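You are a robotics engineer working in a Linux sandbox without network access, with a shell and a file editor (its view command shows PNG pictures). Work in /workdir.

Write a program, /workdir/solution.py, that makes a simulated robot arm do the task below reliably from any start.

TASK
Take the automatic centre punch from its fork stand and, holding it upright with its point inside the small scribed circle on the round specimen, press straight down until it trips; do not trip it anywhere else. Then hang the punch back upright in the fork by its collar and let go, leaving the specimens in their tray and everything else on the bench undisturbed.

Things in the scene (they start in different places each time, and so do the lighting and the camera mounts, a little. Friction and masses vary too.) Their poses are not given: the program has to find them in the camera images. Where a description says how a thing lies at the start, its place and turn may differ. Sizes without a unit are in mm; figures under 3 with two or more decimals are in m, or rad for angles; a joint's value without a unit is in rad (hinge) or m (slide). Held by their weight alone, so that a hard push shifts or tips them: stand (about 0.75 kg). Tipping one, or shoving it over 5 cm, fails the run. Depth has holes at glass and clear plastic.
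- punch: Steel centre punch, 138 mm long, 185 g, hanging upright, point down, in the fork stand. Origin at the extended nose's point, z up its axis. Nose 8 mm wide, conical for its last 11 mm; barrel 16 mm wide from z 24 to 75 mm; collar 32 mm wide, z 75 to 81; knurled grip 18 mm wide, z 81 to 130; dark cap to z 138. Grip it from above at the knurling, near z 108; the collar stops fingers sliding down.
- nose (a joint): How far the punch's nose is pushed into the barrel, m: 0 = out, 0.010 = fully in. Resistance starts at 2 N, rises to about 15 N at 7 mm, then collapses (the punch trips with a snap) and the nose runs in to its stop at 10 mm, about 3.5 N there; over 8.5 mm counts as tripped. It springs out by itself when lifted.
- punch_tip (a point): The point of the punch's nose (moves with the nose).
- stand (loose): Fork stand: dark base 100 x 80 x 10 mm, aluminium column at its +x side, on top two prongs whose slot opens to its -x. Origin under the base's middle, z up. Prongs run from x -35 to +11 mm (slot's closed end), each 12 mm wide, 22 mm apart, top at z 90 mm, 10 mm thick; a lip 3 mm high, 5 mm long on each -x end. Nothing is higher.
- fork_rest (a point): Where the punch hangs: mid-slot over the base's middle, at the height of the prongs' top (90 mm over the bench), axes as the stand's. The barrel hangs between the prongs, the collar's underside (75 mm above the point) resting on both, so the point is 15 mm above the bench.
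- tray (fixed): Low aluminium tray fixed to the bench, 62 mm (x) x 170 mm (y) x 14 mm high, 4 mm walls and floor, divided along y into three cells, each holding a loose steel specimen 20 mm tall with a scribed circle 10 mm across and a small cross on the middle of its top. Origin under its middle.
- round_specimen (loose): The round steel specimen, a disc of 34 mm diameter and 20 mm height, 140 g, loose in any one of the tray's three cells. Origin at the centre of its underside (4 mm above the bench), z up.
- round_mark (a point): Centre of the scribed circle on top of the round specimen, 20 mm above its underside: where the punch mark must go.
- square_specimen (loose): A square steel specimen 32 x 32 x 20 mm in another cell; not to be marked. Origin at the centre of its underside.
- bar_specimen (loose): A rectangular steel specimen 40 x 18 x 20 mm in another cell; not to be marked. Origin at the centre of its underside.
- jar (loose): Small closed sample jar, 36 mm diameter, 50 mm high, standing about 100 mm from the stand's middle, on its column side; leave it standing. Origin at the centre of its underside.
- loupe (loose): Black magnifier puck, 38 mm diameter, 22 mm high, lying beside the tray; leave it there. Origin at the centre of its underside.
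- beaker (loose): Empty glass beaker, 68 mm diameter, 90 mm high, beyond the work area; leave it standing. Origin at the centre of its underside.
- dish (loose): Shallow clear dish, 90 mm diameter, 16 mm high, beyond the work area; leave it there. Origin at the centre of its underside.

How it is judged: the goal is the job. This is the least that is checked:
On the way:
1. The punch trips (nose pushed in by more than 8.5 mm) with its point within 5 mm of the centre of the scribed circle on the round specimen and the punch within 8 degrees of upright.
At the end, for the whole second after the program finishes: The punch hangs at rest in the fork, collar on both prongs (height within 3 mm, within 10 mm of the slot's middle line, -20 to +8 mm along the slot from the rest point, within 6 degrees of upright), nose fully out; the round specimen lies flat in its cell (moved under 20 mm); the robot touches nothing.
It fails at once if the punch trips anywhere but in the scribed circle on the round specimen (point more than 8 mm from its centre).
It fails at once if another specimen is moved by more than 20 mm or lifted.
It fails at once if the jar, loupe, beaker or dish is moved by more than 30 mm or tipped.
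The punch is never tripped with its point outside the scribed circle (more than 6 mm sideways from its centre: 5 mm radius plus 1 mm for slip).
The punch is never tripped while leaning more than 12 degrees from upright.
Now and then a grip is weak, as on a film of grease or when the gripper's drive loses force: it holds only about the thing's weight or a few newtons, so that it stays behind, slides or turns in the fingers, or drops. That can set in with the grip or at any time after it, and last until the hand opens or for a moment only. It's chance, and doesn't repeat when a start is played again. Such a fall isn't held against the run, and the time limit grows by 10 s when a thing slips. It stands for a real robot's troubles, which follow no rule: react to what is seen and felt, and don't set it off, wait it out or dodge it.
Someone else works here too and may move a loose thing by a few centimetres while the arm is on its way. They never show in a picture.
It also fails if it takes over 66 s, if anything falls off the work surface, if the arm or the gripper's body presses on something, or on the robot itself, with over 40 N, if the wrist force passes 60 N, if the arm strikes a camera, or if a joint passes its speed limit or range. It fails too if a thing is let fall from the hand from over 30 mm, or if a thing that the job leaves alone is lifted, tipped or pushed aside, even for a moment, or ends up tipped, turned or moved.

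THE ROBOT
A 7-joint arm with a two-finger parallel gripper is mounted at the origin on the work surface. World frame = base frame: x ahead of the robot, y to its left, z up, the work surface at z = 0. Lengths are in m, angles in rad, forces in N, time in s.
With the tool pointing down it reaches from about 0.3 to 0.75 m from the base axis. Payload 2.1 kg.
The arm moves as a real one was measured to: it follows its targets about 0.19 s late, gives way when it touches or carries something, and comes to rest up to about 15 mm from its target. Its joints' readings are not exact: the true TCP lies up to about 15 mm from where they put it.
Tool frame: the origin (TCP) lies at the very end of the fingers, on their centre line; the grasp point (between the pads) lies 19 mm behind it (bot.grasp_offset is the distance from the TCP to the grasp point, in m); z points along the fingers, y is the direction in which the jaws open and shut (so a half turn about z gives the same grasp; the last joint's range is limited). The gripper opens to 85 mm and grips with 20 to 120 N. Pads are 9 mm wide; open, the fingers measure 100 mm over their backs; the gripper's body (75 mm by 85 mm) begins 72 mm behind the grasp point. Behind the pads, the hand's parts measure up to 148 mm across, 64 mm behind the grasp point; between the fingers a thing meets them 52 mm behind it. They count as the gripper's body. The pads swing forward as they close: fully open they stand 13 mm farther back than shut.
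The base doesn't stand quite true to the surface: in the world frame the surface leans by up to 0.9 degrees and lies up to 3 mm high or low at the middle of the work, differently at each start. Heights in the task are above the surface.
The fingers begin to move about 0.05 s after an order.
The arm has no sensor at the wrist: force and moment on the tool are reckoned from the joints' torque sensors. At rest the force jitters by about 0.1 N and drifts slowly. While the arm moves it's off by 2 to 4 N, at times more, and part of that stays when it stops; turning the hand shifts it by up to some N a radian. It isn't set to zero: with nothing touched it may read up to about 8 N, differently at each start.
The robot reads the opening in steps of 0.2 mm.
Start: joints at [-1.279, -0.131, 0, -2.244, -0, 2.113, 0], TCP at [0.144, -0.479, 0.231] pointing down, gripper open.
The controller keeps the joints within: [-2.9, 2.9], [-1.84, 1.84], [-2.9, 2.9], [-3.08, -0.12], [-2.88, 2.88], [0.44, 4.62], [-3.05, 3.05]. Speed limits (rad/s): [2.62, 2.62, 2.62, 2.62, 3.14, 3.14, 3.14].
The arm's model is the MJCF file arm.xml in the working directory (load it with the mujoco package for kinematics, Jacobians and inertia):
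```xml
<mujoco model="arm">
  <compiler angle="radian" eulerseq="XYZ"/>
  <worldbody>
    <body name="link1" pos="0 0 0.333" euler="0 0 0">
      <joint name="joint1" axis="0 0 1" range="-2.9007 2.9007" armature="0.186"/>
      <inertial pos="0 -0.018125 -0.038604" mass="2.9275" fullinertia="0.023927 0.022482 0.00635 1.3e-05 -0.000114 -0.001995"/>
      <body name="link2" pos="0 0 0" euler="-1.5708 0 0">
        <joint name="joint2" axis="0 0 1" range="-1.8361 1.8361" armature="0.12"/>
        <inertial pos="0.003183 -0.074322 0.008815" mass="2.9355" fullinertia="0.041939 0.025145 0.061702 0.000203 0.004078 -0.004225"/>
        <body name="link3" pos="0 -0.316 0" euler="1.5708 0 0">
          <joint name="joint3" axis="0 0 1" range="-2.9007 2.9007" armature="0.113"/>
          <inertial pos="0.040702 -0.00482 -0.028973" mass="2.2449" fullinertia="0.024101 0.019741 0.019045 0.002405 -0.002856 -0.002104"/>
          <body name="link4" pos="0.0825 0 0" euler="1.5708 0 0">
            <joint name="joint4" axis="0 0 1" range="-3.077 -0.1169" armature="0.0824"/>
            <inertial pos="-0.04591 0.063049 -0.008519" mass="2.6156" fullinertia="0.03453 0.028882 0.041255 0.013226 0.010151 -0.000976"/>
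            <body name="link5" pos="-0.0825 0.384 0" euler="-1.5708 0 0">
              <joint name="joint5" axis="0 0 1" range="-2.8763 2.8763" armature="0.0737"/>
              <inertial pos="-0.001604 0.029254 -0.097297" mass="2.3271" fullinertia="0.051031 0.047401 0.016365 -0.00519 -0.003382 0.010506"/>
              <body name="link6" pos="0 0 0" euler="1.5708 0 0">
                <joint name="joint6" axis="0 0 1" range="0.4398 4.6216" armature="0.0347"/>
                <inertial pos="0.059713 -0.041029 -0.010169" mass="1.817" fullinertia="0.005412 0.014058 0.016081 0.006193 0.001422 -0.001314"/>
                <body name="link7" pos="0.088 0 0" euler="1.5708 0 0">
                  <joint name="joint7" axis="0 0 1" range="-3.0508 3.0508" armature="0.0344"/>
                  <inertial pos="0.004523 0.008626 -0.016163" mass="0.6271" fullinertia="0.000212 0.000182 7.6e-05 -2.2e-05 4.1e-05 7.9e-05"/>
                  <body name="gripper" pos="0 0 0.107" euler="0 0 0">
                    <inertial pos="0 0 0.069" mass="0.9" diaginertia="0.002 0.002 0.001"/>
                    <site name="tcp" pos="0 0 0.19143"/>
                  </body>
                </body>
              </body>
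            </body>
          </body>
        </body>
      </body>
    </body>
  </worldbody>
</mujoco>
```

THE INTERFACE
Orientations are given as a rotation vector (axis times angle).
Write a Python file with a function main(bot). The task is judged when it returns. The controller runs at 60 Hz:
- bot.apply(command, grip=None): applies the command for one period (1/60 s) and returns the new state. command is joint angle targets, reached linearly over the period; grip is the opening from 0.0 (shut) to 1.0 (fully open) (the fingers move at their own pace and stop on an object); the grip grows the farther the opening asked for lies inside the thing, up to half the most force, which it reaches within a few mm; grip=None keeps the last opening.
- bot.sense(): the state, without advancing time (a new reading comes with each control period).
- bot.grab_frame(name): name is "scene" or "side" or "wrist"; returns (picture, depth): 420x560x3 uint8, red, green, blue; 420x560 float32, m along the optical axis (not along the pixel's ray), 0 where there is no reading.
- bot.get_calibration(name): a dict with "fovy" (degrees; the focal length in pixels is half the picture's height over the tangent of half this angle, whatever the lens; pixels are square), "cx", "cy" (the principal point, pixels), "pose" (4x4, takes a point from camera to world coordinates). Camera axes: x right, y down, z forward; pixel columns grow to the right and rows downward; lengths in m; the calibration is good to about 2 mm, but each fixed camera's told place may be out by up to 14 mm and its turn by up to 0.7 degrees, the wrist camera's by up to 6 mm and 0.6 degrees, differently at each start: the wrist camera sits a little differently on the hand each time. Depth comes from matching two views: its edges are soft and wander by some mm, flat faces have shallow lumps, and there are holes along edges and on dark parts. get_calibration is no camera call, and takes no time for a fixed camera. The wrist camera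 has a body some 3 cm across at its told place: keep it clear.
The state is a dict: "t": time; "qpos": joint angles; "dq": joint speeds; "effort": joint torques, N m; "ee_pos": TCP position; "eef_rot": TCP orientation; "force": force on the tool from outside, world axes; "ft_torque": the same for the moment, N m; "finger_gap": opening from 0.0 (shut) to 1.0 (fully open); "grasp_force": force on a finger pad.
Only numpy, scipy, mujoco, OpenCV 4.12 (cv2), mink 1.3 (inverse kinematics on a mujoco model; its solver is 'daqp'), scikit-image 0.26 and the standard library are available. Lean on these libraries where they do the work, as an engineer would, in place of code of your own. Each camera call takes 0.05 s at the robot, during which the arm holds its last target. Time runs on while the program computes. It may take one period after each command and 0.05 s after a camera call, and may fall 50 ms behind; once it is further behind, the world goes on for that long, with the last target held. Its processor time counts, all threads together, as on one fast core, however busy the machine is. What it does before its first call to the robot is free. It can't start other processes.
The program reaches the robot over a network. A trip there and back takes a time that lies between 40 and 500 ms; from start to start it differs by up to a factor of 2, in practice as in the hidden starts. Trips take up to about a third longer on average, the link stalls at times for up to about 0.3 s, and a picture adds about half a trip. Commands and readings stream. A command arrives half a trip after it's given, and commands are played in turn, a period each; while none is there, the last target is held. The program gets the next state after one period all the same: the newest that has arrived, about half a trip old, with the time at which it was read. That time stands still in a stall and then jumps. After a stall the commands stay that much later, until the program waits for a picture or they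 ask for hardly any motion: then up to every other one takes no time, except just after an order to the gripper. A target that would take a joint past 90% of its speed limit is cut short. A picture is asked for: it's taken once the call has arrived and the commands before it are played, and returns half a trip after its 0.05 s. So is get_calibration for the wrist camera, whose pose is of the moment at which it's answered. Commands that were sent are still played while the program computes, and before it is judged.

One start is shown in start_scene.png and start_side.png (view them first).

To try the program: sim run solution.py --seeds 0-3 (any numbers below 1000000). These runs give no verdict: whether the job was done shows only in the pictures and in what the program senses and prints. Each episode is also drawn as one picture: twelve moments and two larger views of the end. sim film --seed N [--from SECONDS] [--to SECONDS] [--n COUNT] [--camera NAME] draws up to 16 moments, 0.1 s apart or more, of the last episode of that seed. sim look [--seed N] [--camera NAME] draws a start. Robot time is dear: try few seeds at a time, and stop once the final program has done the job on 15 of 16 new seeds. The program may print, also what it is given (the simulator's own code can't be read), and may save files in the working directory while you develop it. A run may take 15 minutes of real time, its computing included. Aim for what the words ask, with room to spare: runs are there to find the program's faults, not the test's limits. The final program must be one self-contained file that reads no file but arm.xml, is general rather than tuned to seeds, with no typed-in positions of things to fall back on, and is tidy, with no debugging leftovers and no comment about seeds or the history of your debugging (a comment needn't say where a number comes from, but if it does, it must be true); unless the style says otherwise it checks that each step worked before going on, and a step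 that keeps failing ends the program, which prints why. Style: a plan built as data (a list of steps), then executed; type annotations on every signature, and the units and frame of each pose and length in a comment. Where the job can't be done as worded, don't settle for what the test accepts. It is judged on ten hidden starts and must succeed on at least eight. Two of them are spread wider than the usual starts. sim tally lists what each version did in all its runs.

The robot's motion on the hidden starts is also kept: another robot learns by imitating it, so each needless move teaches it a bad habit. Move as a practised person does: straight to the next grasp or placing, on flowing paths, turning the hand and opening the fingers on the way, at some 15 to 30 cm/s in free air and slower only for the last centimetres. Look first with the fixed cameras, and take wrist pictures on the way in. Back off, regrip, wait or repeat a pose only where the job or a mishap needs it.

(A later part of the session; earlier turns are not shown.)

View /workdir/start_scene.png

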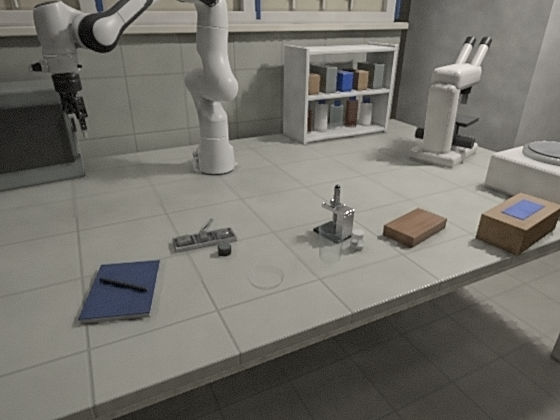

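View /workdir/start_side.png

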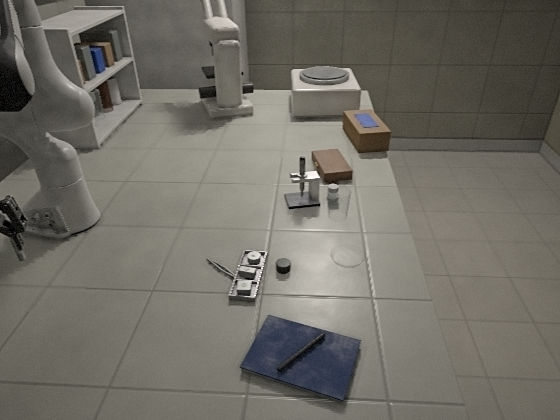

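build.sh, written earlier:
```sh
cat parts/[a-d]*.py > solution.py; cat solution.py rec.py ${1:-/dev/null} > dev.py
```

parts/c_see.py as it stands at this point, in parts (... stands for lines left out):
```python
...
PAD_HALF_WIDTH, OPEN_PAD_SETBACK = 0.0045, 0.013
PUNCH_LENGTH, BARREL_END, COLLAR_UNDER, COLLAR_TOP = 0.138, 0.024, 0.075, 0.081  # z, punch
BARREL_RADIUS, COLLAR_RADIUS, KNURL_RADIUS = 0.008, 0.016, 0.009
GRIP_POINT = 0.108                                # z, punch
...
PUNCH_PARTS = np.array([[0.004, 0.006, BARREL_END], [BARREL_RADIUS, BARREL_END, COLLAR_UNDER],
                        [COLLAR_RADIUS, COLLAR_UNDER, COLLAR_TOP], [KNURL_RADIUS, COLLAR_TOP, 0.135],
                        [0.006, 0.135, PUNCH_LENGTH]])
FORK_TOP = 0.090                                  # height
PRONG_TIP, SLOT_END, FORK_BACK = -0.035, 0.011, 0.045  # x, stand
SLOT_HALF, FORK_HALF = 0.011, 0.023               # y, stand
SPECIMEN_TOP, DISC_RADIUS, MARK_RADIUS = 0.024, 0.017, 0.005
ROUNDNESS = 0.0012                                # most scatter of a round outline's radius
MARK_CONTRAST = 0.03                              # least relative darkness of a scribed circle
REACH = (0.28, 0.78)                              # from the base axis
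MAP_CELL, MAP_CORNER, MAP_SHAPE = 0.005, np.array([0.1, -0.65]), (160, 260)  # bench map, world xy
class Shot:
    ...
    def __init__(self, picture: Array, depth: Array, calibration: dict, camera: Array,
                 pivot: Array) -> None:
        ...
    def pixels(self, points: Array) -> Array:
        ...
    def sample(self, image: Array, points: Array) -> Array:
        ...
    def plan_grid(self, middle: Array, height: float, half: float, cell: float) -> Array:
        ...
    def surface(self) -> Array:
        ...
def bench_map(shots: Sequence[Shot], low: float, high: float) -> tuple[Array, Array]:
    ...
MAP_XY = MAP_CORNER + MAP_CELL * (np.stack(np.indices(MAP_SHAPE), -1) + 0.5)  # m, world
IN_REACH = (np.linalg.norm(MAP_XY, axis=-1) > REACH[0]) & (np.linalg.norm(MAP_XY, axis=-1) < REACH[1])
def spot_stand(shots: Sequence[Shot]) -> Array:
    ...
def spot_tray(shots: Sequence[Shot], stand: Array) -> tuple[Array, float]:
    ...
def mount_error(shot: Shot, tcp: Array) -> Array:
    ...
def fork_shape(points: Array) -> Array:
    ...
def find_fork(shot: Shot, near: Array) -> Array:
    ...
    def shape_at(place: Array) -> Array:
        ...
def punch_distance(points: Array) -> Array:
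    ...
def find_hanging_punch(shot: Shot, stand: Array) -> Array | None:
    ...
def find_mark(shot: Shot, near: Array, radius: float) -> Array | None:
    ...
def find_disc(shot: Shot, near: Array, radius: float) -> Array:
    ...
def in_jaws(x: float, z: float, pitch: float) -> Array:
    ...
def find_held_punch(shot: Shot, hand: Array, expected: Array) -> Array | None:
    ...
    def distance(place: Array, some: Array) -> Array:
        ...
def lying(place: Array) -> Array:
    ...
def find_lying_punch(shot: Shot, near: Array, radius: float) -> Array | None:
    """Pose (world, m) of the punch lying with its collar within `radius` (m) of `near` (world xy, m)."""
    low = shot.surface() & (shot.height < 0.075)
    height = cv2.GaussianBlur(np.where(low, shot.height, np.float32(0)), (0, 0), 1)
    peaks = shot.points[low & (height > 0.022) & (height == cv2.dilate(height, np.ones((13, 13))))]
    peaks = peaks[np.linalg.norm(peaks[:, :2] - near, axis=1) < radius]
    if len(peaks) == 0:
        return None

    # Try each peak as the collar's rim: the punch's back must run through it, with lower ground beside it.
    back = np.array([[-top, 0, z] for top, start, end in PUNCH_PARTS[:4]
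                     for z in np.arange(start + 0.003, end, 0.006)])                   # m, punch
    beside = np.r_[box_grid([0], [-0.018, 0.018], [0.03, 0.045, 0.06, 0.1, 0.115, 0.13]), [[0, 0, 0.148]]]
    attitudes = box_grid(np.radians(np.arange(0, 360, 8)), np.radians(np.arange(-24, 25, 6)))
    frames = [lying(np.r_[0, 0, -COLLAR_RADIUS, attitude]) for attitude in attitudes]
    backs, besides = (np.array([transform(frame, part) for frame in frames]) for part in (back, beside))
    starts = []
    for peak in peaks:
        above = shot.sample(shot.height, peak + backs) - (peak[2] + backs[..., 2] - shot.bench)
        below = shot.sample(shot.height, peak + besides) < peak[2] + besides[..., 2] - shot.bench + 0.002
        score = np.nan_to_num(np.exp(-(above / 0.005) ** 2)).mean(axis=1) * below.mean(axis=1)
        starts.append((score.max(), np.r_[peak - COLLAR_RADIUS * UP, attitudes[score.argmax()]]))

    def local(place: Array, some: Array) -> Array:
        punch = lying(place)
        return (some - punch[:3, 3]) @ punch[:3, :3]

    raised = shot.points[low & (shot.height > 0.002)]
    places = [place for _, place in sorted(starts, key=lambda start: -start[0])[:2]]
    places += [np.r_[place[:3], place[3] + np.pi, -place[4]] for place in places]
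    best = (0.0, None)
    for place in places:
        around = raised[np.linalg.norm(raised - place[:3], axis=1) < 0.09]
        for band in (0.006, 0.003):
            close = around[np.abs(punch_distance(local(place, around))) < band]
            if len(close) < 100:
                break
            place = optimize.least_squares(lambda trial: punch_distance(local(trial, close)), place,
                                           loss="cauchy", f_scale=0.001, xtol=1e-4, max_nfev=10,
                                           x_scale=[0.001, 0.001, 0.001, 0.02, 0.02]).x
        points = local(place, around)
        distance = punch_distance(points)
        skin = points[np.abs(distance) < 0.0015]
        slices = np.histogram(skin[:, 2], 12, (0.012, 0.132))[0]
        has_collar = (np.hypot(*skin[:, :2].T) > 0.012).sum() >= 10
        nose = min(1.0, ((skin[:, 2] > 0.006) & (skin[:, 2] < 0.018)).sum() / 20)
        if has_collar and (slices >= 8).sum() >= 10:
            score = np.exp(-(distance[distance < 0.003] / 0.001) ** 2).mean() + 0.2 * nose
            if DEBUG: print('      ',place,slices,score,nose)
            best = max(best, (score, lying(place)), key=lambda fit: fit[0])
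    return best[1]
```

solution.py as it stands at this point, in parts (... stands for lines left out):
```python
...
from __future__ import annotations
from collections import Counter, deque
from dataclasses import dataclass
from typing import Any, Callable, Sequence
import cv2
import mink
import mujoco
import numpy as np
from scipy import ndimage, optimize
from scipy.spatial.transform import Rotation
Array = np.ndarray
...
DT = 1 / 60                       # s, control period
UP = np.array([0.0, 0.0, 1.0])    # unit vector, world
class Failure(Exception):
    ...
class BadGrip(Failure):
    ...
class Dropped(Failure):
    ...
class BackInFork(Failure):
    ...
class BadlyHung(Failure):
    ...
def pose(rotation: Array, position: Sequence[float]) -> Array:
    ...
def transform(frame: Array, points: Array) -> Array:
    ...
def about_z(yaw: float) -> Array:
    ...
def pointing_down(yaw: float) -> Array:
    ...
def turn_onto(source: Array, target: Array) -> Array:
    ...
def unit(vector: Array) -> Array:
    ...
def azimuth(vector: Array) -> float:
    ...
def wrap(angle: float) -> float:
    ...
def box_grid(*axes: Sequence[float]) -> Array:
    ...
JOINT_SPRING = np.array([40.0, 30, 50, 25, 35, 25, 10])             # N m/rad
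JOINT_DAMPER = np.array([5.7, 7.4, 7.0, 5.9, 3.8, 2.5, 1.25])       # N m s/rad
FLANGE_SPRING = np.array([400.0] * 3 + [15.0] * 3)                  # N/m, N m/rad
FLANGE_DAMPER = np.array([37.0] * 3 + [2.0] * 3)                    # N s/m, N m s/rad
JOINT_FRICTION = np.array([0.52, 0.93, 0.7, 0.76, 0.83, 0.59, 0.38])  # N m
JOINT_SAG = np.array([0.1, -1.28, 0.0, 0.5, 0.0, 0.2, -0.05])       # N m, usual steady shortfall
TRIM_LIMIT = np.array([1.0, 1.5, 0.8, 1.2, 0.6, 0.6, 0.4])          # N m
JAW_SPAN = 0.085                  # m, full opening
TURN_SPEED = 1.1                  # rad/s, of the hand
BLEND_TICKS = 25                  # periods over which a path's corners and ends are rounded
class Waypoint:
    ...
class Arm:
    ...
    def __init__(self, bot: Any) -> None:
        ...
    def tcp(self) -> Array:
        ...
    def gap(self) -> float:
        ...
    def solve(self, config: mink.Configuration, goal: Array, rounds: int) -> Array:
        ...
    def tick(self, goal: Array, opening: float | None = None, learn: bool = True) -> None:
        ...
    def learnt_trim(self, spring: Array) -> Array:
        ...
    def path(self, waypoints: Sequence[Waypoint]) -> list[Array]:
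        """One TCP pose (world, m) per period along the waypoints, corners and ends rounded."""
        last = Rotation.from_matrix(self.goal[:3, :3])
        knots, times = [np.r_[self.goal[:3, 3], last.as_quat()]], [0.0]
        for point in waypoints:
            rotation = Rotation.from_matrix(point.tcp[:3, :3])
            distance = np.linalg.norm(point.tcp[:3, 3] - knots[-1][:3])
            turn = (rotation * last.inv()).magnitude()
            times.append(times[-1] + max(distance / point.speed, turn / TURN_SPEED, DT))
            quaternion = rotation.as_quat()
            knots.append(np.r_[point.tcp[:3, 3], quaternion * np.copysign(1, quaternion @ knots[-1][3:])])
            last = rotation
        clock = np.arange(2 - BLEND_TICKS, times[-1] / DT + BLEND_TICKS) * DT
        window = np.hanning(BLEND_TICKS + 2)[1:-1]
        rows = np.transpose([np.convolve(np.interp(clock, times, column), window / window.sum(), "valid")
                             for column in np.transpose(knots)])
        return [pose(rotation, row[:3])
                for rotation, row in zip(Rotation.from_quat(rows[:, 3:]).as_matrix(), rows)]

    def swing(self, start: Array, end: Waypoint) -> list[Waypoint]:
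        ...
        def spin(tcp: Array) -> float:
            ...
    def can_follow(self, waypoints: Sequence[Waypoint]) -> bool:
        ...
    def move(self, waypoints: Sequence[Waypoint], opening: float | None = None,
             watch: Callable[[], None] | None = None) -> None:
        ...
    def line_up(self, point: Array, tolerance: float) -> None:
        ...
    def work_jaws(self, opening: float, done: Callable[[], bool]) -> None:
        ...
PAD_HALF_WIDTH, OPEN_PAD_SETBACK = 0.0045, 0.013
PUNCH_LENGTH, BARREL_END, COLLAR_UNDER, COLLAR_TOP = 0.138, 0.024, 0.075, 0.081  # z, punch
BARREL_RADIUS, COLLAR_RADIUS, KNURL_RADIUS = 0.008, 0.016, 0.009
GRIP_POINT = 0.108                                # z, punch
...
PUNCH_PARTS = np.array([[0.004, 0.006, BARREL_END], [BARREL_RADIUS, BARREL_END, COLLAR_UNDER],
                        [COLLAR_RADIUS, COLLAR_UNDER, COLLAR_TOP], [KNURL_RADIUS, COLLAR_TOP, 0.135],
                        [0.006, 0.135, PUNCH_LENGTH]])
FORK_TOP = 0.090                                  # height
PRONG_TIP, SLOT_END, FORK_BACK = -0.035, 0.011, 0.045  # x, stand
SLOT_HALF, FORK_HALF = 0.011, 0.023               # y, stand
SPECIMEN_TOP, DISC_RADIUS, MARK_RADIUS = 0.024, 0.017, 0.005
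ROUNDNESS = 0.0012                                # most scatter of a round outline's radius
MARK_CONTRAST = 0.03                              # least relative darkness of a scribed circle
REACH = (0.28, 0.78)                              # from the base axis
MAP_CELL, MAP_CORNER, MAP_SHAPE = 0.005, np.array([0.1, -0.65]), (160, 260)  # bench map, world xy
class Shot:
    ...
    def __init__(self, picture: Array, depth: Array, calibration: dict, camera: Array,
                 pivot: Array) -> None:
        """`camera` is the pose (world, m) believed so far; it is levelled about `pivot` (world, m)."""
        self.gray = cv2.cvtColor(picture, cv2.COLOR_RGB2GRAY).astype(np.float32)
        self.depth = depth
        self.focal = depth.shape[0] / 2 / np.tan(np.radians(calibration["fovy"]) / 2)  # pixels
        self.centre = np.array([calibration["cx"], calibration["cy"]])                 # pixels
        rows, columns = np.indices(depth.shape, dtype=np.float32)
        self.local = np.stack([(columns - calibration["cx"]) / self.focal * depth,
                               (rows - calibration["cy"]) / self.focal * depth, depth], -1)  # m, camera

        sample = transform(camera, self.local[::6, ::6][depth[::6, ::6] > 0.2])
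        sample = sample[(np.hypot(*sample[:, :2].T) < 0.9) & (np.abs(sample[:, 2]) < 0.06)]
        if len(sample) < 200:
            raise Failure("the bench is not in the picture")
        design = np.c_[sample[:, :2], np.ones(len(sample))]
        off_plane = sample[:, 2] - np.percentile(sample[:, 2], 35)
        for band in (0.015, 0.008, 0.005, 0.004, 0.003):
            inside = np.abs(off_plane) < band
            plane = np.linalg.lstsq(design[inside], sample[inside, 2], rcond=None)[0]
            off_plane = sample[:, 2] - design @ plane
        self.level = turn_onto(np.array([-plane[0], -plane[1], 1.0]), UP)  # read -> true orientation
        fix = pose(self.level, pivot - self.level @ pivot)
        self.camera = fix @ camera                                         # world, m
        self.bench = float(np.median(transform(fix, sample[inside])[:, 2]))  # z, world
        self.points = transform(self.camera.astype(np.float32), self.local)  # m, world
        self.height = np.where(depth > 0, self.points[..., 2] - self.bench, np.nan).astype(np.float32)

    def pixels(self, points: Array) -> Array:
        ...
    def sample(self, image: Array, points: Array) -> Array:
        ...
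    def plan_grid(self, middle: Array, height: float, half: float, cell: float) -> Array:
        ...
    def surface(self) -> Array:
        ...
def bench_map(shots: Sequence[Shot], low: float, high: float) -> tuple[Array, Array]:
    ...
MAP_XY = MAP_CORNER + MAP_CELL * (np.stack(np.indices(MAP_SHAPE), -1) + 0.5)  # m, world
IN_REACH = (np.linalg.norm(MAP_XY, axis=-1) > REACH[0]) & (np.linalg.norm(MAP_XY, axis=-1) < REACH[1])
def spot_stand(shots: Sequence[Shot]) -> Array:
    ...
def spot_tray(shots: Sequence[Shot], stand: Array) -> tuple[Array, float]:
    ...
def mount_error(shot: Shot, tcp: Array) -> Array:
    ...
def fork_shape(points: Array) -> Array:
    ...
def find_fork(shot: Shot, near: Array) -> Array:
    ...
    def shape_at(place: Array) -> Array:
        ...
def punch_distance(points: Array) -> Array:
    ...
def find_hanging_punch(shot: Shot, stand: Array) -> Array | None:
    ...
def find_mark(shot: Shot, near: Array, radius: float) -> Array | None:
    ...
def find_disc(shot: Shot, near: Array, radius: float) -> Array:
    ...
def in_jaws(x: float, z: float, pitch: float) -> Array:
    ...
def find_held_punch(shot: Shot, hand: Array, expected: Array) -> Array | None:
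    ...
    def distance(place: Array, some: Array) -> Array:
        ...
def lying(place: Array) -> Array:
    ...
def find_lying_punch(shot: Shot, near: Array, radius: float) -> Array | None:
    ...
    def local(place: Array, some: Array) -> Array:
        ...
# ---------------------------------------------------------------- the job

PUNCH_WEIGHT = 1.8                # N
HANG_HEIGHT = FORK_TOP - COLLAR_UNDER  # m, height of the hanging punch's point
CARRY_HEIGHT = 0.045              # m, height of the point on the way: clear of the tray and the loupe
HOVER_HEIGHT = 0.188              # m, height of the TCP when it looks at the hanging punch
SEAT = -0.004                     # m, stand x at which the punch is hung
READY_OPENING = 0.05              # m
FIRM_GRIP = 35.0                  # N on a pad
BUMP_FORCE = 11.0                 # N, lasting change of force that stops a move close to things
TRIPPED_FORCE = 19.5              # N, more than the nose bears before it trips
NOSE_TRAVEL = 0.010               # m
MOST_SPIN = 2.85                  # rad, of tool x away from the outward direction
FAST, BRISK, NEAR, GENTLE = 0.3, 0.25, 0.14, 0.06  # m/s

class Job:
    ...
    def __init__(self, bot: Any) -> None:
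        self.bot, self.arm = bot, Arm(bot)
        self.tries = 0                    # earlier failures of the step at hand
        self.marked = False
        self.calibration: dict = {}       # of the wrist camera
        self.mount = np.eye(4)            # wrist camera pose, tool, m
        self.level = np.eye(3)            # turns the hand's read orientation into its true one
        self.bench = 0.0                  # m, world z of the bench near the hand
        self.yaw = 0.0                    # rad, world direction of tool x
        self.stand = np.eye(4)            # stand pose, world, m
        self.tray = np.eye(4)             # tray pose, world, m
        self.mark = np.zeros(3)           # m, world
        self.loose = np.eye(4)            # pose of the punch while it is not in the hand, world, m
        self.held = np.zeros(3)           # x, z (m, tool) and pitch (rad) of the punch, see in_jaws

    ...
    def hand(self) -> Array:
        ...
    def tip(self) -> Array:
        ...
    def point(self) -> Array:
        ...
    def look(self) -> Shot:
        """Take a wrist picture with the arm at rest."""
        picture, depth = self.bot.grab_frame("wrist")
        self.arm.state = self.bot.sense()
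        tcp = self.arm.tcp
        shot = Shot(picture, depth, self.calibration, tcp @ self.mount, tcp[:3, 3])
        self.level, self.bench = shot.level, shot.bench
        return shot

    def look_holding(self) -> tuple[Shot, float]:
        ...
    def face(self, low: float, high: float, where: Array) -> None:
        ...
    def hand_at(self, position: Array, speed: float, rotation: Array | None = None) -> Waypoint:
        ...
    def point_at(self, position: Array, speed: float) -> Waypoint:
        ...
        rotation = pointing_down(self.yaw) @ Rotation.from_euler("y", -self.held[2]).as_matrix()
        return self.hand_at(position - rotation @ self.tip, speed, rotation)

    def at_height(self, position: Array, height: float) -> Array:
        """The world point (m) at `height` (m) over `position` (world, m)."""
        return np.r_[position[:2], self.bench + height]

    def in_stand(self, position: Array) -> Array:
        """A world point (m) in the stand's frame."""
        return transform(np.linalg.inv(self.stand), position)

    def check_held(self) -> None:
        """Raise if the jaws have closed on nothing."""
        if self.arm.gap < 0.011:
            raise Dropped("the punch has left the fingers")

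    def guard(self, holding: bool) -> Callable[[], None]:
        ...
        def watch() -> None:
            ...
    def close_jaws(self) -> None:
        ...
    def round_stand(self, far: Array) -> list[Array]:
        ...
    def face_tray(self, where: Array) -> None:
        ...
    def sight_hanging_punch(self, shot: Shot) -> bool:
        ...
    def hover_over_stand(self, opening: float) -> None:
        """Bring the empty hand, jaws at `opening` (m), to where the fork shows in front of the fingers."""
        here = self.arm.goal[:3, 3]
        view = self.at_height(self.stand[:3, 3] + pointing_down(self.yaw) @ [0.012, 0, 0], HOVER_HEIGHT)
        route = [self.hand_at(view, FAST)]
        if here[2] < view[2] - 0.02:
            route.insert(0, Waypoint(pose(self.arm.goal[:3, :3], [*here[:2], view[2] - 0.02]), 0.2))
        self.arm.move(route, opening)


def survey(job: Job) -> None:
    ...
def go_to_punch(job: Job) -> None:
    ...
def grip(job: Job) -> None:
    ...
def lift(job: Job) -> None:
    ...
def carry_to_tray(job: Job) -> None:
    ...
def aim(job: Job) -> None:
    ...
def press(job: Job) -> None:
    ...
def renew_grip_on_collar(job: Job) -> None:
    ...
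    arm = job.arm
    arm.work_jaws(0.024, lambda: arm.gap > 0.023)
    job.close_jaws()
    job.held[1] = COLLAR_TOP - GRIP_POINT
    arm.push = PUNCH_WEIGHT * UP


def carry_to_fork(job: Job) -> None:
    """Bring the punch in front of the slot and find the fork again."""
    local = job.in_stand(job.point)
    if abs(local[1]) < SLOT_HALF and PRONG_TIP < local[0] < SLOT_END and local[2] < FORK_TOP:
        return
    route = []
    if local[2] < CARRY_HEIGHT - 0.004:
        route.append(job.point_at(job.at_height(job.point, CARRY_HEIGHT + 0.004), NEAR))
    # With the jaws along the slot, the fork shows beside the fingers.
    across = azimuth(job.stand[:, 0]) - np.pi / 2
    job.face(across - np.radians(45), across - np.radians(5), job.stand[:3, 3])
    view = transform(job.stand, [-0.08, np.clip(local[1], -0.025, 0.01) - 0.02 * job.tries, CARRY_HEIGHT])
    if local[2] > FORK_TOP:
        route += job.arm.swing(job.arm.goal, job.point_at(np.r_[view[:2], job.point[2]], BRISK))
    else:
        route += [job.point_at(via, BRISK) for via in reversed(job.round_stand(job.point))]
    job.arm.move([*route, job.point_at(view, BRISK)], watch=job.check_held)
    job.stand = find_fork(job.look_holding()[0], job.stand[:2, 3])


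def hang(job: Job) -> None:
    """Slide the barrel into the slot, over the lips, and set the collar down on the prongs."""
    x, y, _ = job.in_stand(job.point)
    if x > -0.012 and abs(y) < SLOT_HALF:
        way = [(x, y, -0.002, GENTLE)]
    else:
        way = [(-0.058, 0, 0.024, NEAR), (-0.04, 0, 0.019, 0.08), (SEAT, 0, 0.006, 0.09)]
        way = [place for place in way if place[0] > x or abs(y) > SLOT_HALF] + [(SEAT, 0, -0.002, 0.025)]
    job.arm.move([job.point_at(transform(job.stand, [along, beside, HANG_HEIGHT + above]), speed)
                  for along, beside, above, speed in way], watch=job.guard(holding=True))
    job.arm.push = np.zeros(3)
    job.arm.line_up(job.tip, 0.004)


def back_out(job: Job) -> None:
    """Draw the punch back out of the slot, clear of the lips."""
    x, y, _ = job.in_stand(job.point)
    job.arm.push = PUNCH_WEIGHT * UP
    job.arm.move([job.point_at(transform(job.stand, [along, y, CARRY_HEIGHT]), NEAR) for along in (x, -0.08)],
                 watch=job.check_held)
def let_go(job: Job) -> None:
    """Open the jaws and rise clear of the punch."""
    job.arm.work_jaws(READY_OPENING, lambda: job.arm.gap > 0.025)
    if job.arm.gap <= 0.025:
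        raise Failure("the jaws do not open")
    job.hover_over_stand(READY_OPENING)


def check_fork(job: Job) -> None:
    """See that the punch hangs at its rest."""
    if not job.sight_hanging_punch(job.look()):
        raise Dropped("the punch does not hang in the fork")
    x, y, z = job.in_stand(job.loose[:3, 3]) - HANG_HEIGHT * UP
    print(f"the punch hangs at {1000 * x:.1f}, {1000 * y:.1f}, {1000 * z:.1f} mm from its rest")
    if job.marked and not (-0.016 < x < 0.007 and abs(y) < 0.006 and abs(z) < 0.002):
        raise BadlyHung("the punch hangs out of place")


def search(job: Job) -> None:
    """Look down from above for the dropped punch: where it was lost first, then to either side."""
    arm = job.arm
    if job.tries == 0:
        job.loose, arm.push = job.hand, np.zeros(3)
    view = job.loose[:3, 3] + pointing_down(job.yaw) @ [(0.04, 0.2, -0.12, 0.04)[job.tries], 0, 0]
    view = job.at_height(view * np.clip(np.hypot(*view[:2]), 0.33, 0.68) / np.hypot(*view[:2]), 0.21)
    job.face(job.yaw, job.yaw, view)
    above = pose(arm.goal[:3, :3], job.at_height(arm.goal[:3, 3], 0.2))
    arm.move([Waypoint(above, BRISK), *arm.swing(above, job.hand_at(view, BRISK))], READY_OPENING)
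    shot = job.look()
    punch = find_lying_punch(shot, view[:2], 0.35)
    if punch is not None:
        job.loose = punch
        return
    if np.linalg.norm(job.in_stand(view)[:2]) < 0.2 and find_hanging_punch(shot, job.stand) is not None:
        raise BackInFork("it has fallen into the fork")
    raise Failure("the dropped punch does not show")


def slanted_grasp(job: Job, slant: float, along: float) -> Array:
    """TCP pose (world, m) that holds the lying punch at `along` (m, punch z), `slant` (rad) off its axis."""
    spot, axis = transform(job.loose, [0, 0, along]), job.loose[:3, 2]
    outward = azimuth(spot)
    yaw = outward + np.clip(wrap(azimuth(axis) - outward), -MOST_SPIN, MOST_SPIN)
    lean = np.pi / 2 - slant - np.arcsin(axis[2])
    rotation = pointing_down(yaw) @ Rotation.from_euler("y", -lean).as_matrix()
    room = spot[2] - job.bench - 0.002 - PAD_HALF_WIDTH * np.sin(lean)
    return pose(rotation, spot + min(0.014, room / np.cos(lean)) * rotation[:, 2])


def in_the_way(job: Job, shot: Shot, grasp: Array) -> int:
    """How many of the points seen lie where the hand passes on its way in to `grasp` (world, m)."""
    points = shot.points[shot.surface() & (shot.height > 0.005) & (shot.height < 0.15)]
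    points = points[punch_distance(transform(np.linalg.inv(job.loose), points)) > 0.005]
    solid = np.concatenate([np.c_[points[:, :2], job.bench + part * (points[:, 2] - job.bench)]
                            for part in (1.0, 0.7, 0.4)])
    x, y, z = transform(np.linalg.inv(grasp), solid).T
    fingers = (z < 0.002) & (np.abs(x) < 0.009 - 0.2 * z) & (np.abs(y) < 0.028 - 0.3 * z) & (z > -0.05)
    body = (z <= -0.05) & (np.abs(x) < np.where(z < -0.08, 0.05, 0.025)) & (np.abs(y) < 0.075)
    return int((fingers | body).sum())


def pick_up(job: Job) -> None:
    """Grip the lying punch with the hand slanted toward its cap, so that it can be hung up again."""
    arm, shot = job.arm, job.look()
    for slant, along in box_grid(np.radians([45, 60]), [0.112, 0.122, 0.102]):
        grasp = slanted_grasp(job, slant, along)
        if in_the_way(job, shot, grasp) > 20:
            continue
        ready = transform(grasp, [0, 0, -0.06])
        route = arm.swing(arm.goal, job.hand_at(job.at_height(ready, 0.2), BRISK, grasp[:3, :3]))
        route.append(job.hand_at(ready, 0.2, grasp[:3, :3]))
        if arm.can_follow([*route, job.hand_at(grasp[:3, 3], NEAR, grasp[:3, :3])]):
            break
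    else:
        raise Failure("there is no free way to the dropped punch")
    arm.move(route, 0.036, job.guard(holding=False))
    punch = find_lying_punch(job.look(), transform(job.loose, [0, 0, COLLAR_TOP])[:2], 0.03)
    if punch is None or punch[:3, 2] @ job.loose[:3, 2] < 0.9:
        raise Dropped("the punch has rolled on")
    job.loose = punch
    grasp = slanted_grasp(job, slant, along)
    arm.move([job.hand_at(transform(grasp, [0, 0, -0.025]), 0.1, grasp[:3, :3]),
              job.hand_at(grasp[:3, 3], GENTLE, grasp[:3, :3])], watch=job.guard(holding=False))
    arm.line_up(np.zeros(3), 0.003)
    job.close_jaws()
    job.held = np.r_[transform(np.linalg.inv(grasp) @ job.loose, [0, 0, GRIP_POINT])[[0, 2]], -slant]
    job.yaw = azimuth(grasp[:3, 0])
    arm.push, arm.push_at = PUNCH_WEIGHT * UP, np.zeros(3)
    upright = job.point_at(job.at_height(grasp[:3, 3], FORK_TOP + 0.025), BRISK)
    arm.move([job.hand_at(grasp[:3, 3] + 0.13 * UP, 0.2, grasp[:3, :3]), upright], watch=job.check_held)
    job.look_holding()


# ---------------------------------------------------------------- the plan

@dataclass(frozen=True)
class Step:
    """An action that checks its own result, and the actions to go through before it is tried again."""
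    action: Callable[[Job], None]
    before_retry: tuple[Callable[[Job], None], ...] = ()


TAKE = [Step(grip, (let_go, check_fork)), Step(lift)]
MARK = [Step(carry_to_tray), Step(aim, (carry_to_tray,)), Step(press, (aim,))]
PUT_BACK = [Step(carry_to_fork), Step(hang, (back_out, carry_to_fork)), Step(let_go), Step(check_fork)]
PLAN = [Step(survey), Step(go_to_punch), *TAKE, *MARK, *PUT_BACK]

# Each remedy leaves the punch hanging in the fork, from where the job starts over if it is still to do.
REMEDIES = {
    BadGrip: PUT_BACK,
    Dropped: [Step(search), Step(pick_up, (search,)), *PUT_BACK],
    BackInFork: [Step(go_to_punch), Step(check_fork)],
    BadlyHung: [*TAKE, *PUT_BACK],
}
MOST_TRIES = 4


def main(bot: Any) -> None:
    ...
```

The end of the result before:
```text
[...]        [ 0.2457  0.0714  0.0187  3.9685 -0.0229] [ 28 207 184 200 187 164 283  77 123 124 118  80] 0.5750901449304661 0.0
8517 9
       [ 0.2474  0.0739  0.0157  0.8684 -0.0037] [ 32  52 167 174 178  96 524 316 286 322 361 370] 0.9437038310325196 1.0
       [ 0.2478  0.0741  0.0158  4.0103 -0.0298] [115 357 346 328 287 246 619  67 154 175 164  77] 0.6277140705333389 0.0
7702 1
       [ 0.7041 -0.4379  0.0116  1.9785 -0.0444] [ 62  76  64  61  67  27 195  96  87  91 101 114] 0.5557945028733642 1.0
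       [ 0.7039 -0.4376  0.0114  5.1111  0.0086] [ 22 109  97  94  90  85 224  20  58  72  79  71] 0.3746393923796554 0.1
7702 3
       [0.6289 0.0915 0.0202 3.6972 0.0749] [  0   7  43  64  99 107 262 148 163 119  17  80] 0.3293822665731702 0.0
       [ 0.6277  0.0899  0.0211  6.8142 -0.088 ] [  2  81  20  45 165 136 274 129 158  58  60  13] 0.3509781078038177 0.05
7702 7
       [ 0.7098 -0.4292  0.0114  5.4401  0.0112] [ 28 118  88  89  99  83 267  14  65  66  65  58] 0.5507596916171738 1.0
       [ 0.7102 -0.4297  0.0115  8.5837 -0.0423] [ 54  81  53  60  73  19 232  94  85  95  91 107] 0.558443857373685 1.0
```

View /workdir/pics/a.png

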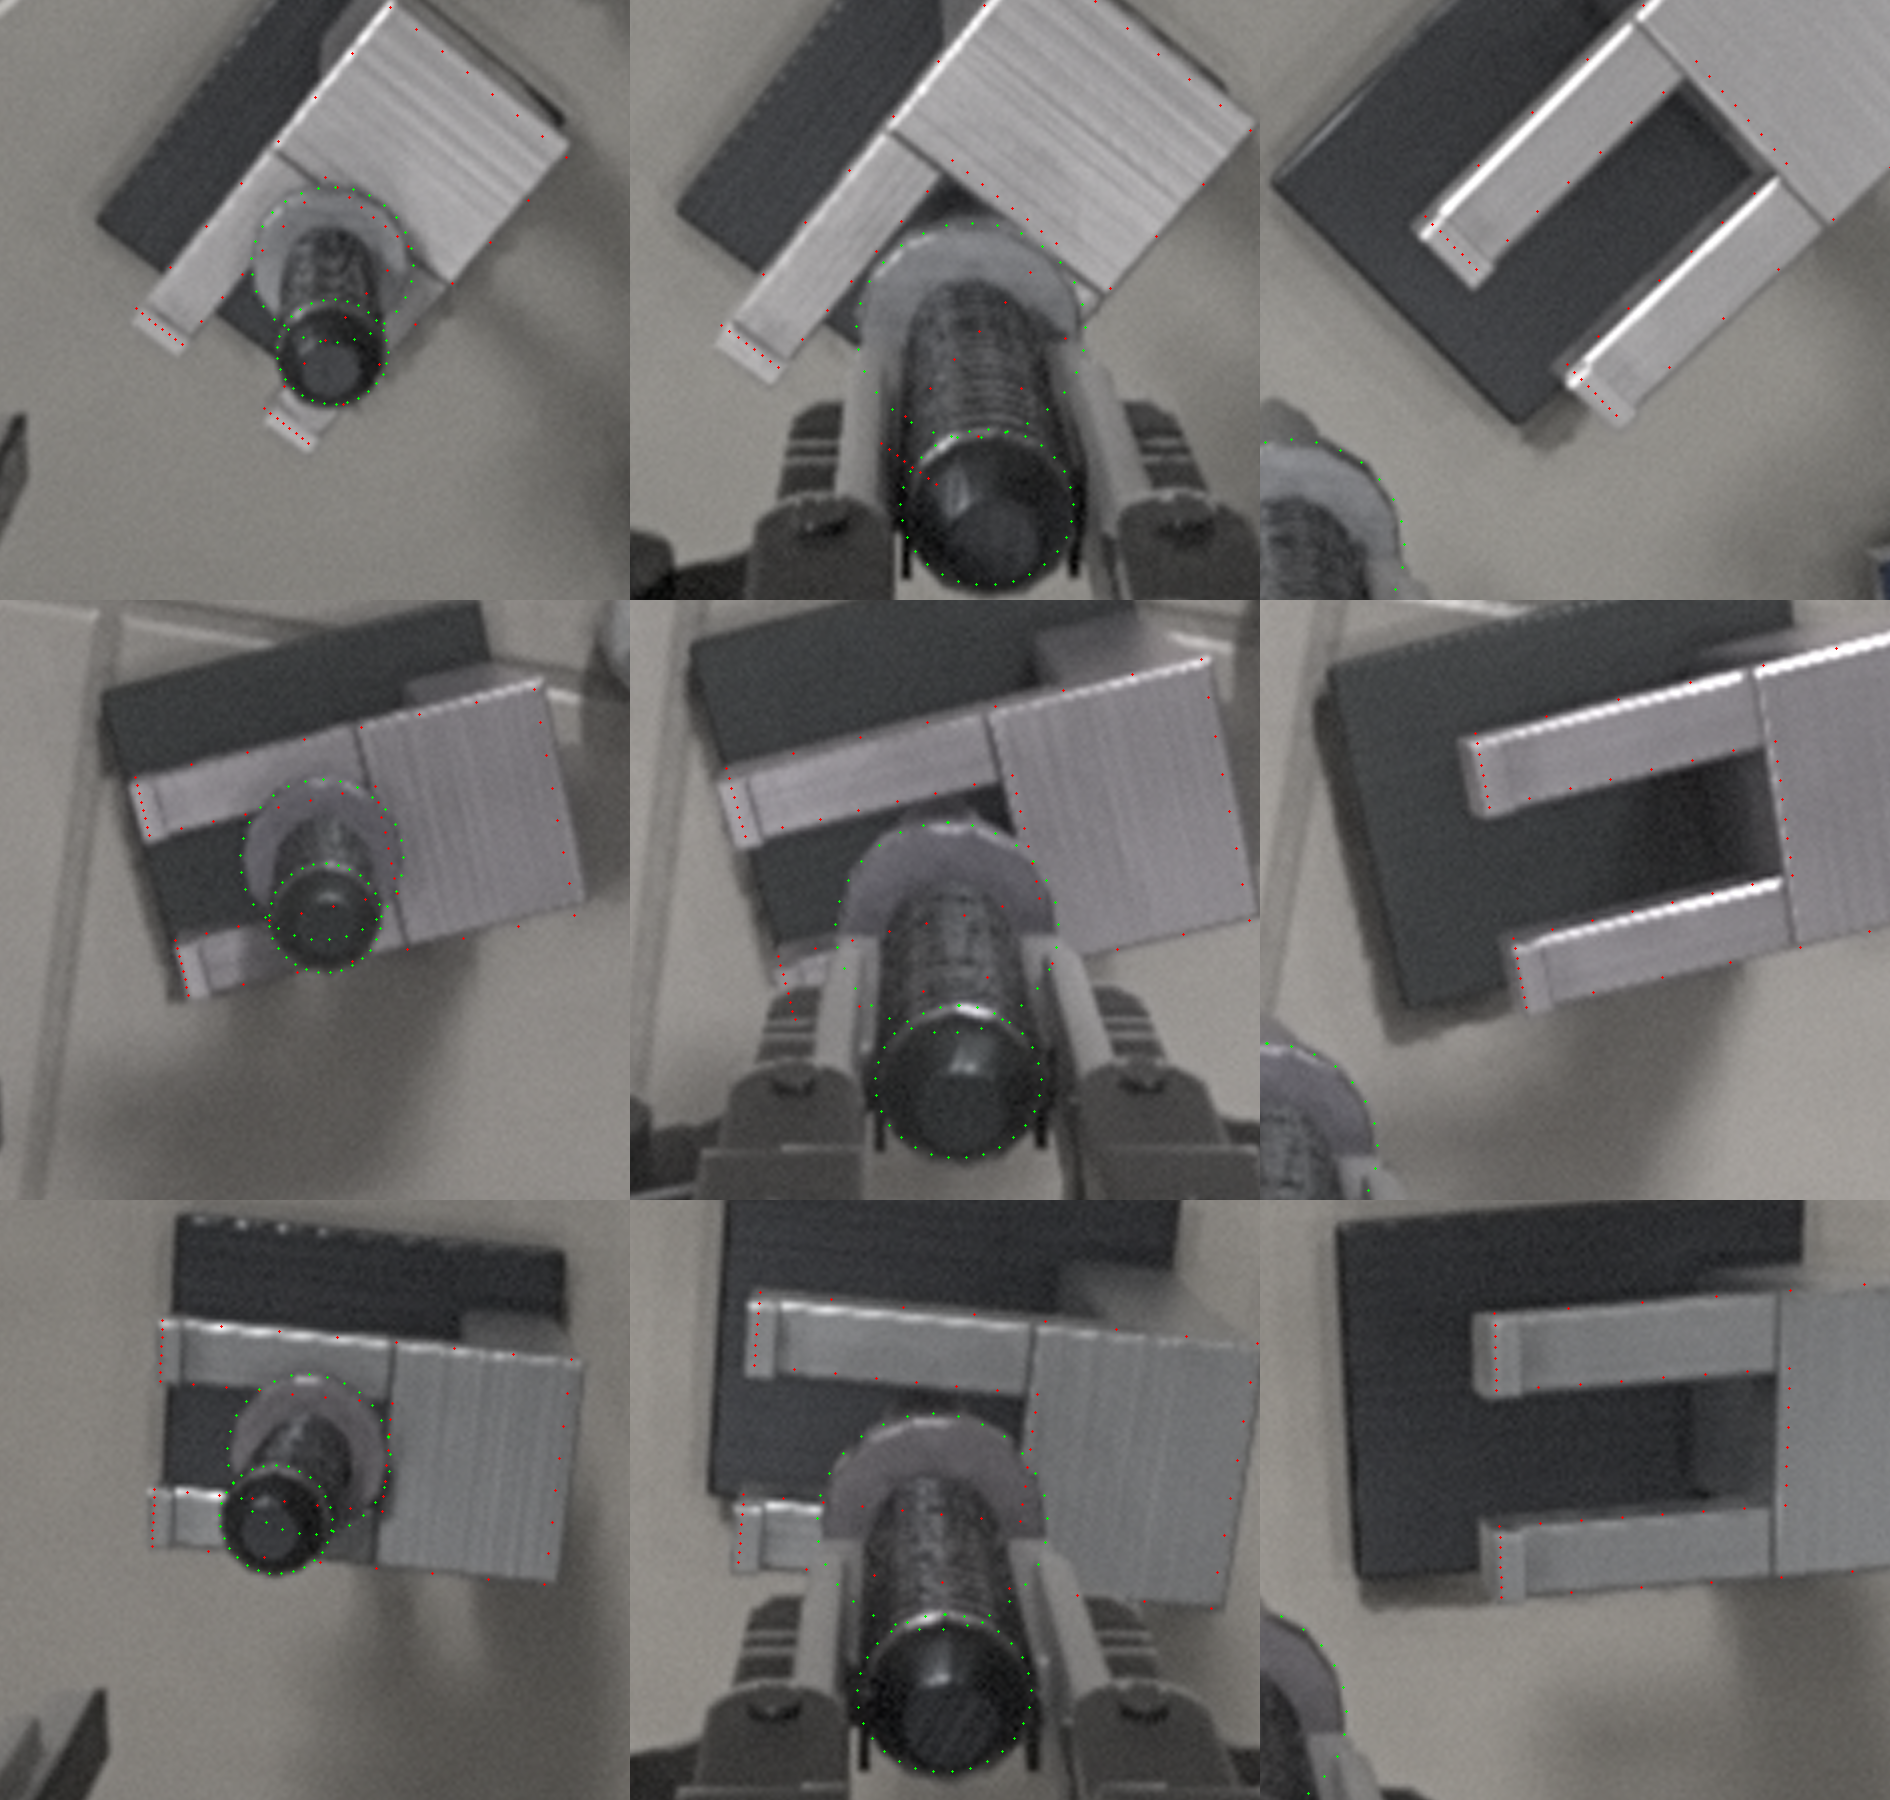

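```bash
cd /workdir; python - <<'E'
def sub(s,a,b):
    assert a in s,a
    return s.replace(a,b)
s=open('parts/c_see.py').read()
s=sub(s,"            if DEBUG: print('      ',place,slices,score,nose)\n","")
s=sub(s,"best = (0.0, None)\n    for place in places","best = (0.7, None)\n    for place in places")
s=sub(s,'''        self.level = turn_onto''','''        if np.hypot(*plane[:2]) > 0.08:
            raise Failure("the bench does not look level in the picture")
        self.level = turn_onto''')
open('parts/c_see.py','w').write(s)

s=open('parts/d_job.py').read()
s=sub(s,'''        picture, depth = self.bot.grab_frame("wrist")
        self.arm.state = self.bot.sense()
        tcp = self.arm.tcp
        shot = Shot(picture, depth, self.calibration, tcp @ self.mount, tcp[:3, 3])
        self.level, self.bench = shot.level, shot.bench
        return shot
''','''        for _ in range(5):
            picture, depth = self.bot.grab_frame("wrist")
            self.arm.state = self.bot.sense()
            if np.abs(self.arm.state["dq"]).max() < 0.06:
                tcp = self.arm.tcp
                self.shot = Shot(picture, depth, self.calibration, tcp @ self.mount, tcp[:3, 3])
                self.level, self.bench = self.shot.level, self.shot.bench
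                return self.shot
            self.arm.hold(0.2)
        raise Failure("the arm does not come to rest")
''')
s=sub(s,'''        self.level = np.eye(3)            #''','''        self.shot: Shot | None = None     # the newest wrist picture
        self.level = np.eye(3)            #''')
s=sub(s,'''        if self.arm.gap < 0.011:
            raise Dropped''','''        if self.arm.gap < 0.011:
            self.loose = self.hand @ in_jaws(*self.held)
            raise Dropped''')
s=sub(s,'''        raise Dropped("the punch does not hang in the fork")''','''        job.loose = job.stand
        raise Dropped("the punch does not hang in the fork")''')
a=s.index("def carry_to_fork"); b=s.index("def hang(")
s=s[:a]+'''def carry_to_fork(job: Job) -> None:
    """Bring the punch in front of the slot and find the fork again."""
    local, along = job.in_stand(job.point), azimuth(job.stand[:, 0])
    if abs(local[1]) < SLOT_HALF and PRONG_TIP < local[0] < SLOT_END and local[2] < FORK_TOP:
        return
    view = transform(job.stand, [-0.08 - 0.015 * job.tries, np.clip(local[1], -0.025, 0.01), CARRY_HEIGHT])
    route = []
    if local[2] > FORK_TOP:
        route = descent_to_fork(job, view)
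    else:
        if local[2] < CARRY_HEIGHT - 0.004:
            route.append(job.point_at(job.at_height(job.point, CARRY_HEIGHT + 0.004), NEAR))
        if abs(job.held[2]) < np.radians(30):  # turn so that the fork shows beside the fingers
            job.face(along - np.radians(135), along - np.radians(95), view)
        route += [job.point_at(via, BRISK) for via in reversed(job.round_stand(job.point))]
    job.arm.move([*route, job.point_at(view, BRISK)], watch=job.check_held)
    job.stand = find_fork(job.look_holding()[0], job.stand[:2, 3])


def descent_to_fork(job: Job, view: Array) -> list[Waypoint]:
    """Route of a punch held high and aslant to above `view` (world, m), with a turn that reaches the seat."""
    def strain(yaw: float) -> float:
        wrist = job.stand[:3, 3] - 0.22 * pointing_down(yaw)[:, 0]
        return abs(np.hypot(*wrist[:2]) - np.mean(REACH))

    turns = azimuth(job.stand[:, 0]) + np.radians([-110, -90, -70, -50, 50, 70, 90, 110])
    for job.yaw in sorted(turns, key=strain):
        route = job.arm.swing(job.arm.goal, job.point_at(job.at_height(view, FORK_TOP + 0.025), BRISK))
        seat = transform(job.stand, [0.01, 0, HANG_HEIGHT])
        if job.arm.can_follow([*route, job.point_at(view, BRISK), job.point_at(seat, NEAR)]):
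            return route
    raise Failure("the slanted hand cannot reach the fork")


'''+s[b:]
a=s.index("def search"); b=s.index("# ---------------------------------------------------------------- the plan")
s=s[:a]+'''def search(job: Job) -> None:
    """Look down from above for the dropped punch: where it was last known first, then to either side."""
    arm = job.arm
    arm.push = np.zeros(3)
    job.yaw = azimuth(arm.goal[:3, 1]) + np.pi / 2
    view = transform(job.loose, [0, 0, COLLAR_TOP])
    view = job.over_bench(view + pointing_down(job.yaw) @ [(0.04, 0.2, -0.12, 0.04)[job.tries], 0, 0])
    job.face(job.yaw, job.yaw, view)
    above = pose(arm.goal[:3, :3], job.at_height(arm.goal[:3, 3], 0.2))
    arm.move([Waypoint(above, BRISK), *arm.swing(above, job.hand_at(view, BRISK))], JAW_SPAN)
    shot = job.look()
    punch = find_lying_punch(shot, view[:2], 0.35)
    if punch is not None:
        job.loose = punch
    elif find_hanging_punch(shot, job.stand) is not None:
        raise BackInFork("the punch has fallen into the fork")
    else:
        raise Failure("the dropped punch does not show")


def slanted_grasp(job: Job, slant: float, along: float, depth: float) -> Array:
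    """TCP pose (world, m) on the lying punch at `along` (m, punch z), `slant` (rad) off its axis.

    The fingers reach `depth` (m) past the axis, or as far as the bench lets them.
    """
    spot, axis = transform(job.loose, [0, 0, along]), job.loose[:3, 2]
    outward = azimuth(spot)
    yaw = outward + np.clip(wrap(azimuth(axis) - outward), -MOST_SPIN, MOST_SPIN)
    lean = np.pi / 2 - slant - np.arcsin(axis[2])
    rotation = pointing_down(yaw) @ Rotation.from_euler("y", -lean).as_matrix()
    room = spot[2] - job.bench - 0.002 - PAD_HALF_WIDTH * np.sin(lean)
    return pose(rotation, spot + min(depth, room / np.cos(lean)) * rotation[:, 2])


def clutter(job: Job) -> Array:
    """Points (world, m) on and inside the things around the lying punch in the newest picture."""
    shot = job.shot
    points = shot.points[shot.surface() & (shot.height > 0.005) & (shot.height < 0.15)]
    points = points[np.linalg.norm(points - job.loose[:3, 3], axis=1) < 0.35]
    points = points[punch_distance(transform(np.linalg.inv(job.loose), points)) > 0.005]
    return np.concatenate([np.c_[points[:, :2], job.bench + part * (points[:, 2] - job.bench)]
                           for part in (1.0, 0.7, 0.4)])


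def in_the_way(points: Array, grasp: Array) -> int:
    """How many `points` (world, m) lie where the hand passes on its way in to `grasp` (world, m)."""
    x, y, z = transform(np.linalg.inv(grasp), points).T
    fingers = (z < 0) & (np.abs(x) < 0.006 - 0.2 * z) & (np.abs(y) < PICK_OPENING / 2 + 0.008 - 0.25 * z)
    body = (z < -0.05) & (np.abs(x) < np.where(z < -0.08, 0.05, 0.025)) & (np.abs(y) < 0.075)
    return int((fingers | body).sum())


def reach_for_dropped(job: Job) -> tuple[Array, list[Waypoint]]:
    """The freest grasp within reach, as the arguments of `slanted_grasp`, and the route to just before it."""
    points = clutter(job)
    choices = box_grid(np.radians([45, 60]), [0.112, 0.122, 0.102], [0.012, 0.007])
    blocked = np.array([in_the_way(points, slanted_grasp(job, *choice)) for choice in choices])
    for index in np.argsort(blocked // 10, kind="stable"):
        if blocked[index] > 120:
            break
        grasp = slanted_grasp(job, *choices[index])
        ready, rotation = transform(grasp, [0, 0, -0.06]), grasp[:3, :3]
        route = [*job.arm.swing(job.arm.goal, job.hand_at(job.at_height(ready, 0.18), BRISK, rotation)),
                 job.hand_at(ready, 0.2, rotation)]
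        if job.arm.can_follow([*route, job.hand_at(grasp[:3, 3], NEAR, rotation)]):
            return choices[index], route
    raise Failure("there is no free way to the dropped punch")


def pick_up(job: Job) -> None:
    """Grip the lying punch with the hand slanted toward its cap, so that it can be hung up again."""
    arm = job.arm
    choice, route = reach_for_dropped(job)
    arm.move(route, PICK_OPENING)
    collar = transform(job.loose, [0, 0, COLLAR_TOP])
    punch = find_lying_punch(job.look(), collar[:2], 0.03)
    if punch is None or punch[:3, 2] @ job.loose[:3, 2] < 0.9:
        raise Failure("the punch has rolled on")
    job.loose = punch
    grasp = slanted_grasp(job, *choice)
    spot, rotation = grasp[:3, 3], grasp[:3, :3]
    arm.move([job.hand_at(transform(grasp, [0, 0, -0.025]), 0.1, rotation), job.hand_at(spot, 0.04, rotation)],
             watch=job.guard(holding=False))
    arm.line_up(np.zeros(3), 0.003)
    job.close_jaws()
    job.held = np.r_[transform(np.linalg.inv(grasp) @ job.loose, [0, 0, GRIP_POINT])[[0, 2]], -choice[0]]
    job.yaw = azimuth(grasp[:3, 0])
    arm.push, arm.push_at = PUNCH_WEIGHT * UP, np.zeros(3)
    clear = job.hand_at(job.at_height(spot, 0.14), 0.2, rotation)
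    arm.move([clear, *arm.swing(clear.tcp, job.hand_at(job.over_bench(spot), BRISK))], watch=job.check_held)
    job.look_holding()


'''+s[b:]
s=sub(s,'''    def in_stand(''','''    def over_bench(self, position: Array) -> Array:
        """A TCP position (world, m) high over `position` (world, m), kept to where the hand turns freely."""
        radius = np.hypot(*position[:2])
        return self.at_height(position * np.clip(radius, 0.38, 0.62) / radius, 0.225)

    def in_stand(''')
s=sub(s,"READY_OPENING = 0.05              # m\n","READY_OPENING = 0.05              # m, around the hanging punch\nPICK_OPENING = 0.032              # m, around a lying one\n")
s=sub(s,'''        route = [self.hand_at(view, FAST)]
        if here[2] < view[2] - 0.02:
            route.insert(0, Waypoint(pose(self.arm.goal[:3, :3], [*here[:2], view[2] - 0.02]), 0.2))
        self.arm.move(route, opening)
''','''        clear = Waypoint(pose(self.arm.goal[:3, :3], [*here[:2], max(here[2], view[2] - 0.02)]), 0.2)
        self.arm.move([clear, *self.arm.swing(clear.tcp, self.hand_at(view, FAST))], opening)
''')
s=sub(s,'''    job.hover_over_stand(READY_OPENING)''','''    job.face(job.yaw, job.yaw, job.stand[:3, 3])
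    job.hover_over_stand(READY_OPENING)''')
open('parts/d_job.py','w').write(s)
E
grep -n "max(distance" parts/b_arm.py
cat > mk.sh <<'E'
(cat solution.py rec.py hook.py; echo "_HOOK=_mk($2)") > $1.py
E
sh build.sh; sh mk.sh d1 "'carry_to_tray',70,.021,14";  sh mk.sh d3 "'carry_to_fork',55,.021,14"
sim run d1.py --seeds 6,7; sim run d3.py --seeds 9
```

```text
111:            times.append(times[-1] + max(distance / point.speed, turn / TURN_SPEED, DT))
seed 6: ran (20.52 s, 1.6 s of it while the program computed)
  peaks (forces smoothed over 0.04 s; joint_speed as a share of its limit): {'wrist_N': 3.25, 'joint_speed': 0.33}
  printed:
    5.0 s, lift: the punch has left the fingers
    6.2 s, search: the punch has fallen into the fork
    the punch hangs at -3.9, 1.2, 0.1 mm from its rest
    INJECT 10.6917
    11.4 s, carry_to_tray: the punch has left the fingers
    13.5 s, pick_up: there is no free way to the dropped punch
    14.9 s, search: the dropped punch does not show
    16.9 s, pick_up: there is no free way to the dropped punch
    17.9 s, pick_up: there is no free way to the dropped punch
    18.9 s, pick_up: there is no free way to the dropped punch
    giving up: pick_up keeps failing
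    data/r_1799214810_8665.pkl t=19.2
seed 7: ran (13.99 s, 1.07 s of it while the program computed)
  peaks (forces smoothed over 0.04 s; joint_speed as a share of its limit): {'wrist_N': 4.66, 'joint_speed': 0.36}
  printed:
    INJECT 7.6
    8.3 s, carry_to_tray: the punch has left the fingers
    9.3 s, pick_up: there is no free way to the dropped punch
    10.4 s, pick_up: there is no free way to the dropped punch
    11.4 s, pick_up: there is no free way to the dropped punch
    12.4 s, pick_up: there is no free way to the dropped punch
    giving up: pick_up keeps failing
    data/r_1799214801_6506.pkl t=12.6
seed 6 drawn, picture: /workdir/pics/film_22_6.png
seed 7 drawn, picture: /workdir/pics/film_22_7.png
2 run
seed 9: ran (19.27 s, 0.97 s of it while the program computed)
  peaks (forces smoothed over 0.04 s; joint_speed as a share of its limit): {'wrist_N': 24.73, 'joint_speed': 0.29}
  printed:
    pressed 12.0 mm with 22 N
    INJECT 12.475
    13.2 s, carry_to_fork: the punch has left the fingers
    14.6 s, pick_up: there is no free way to the dropped punch
    15.8 s, pick_up: there is no free way to the dropped punch
    16.7 s, pick_up: there is no free way to the dropped punch
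    17.7 s, pick_up: there is no free way to the dropped punch
    giving up: pick_up keeps failing
    data/r_1799214835_8517.pkl t=17.9
seed 9 drawn, picture: /workdir/pics/film_23_9.png
1 run
```

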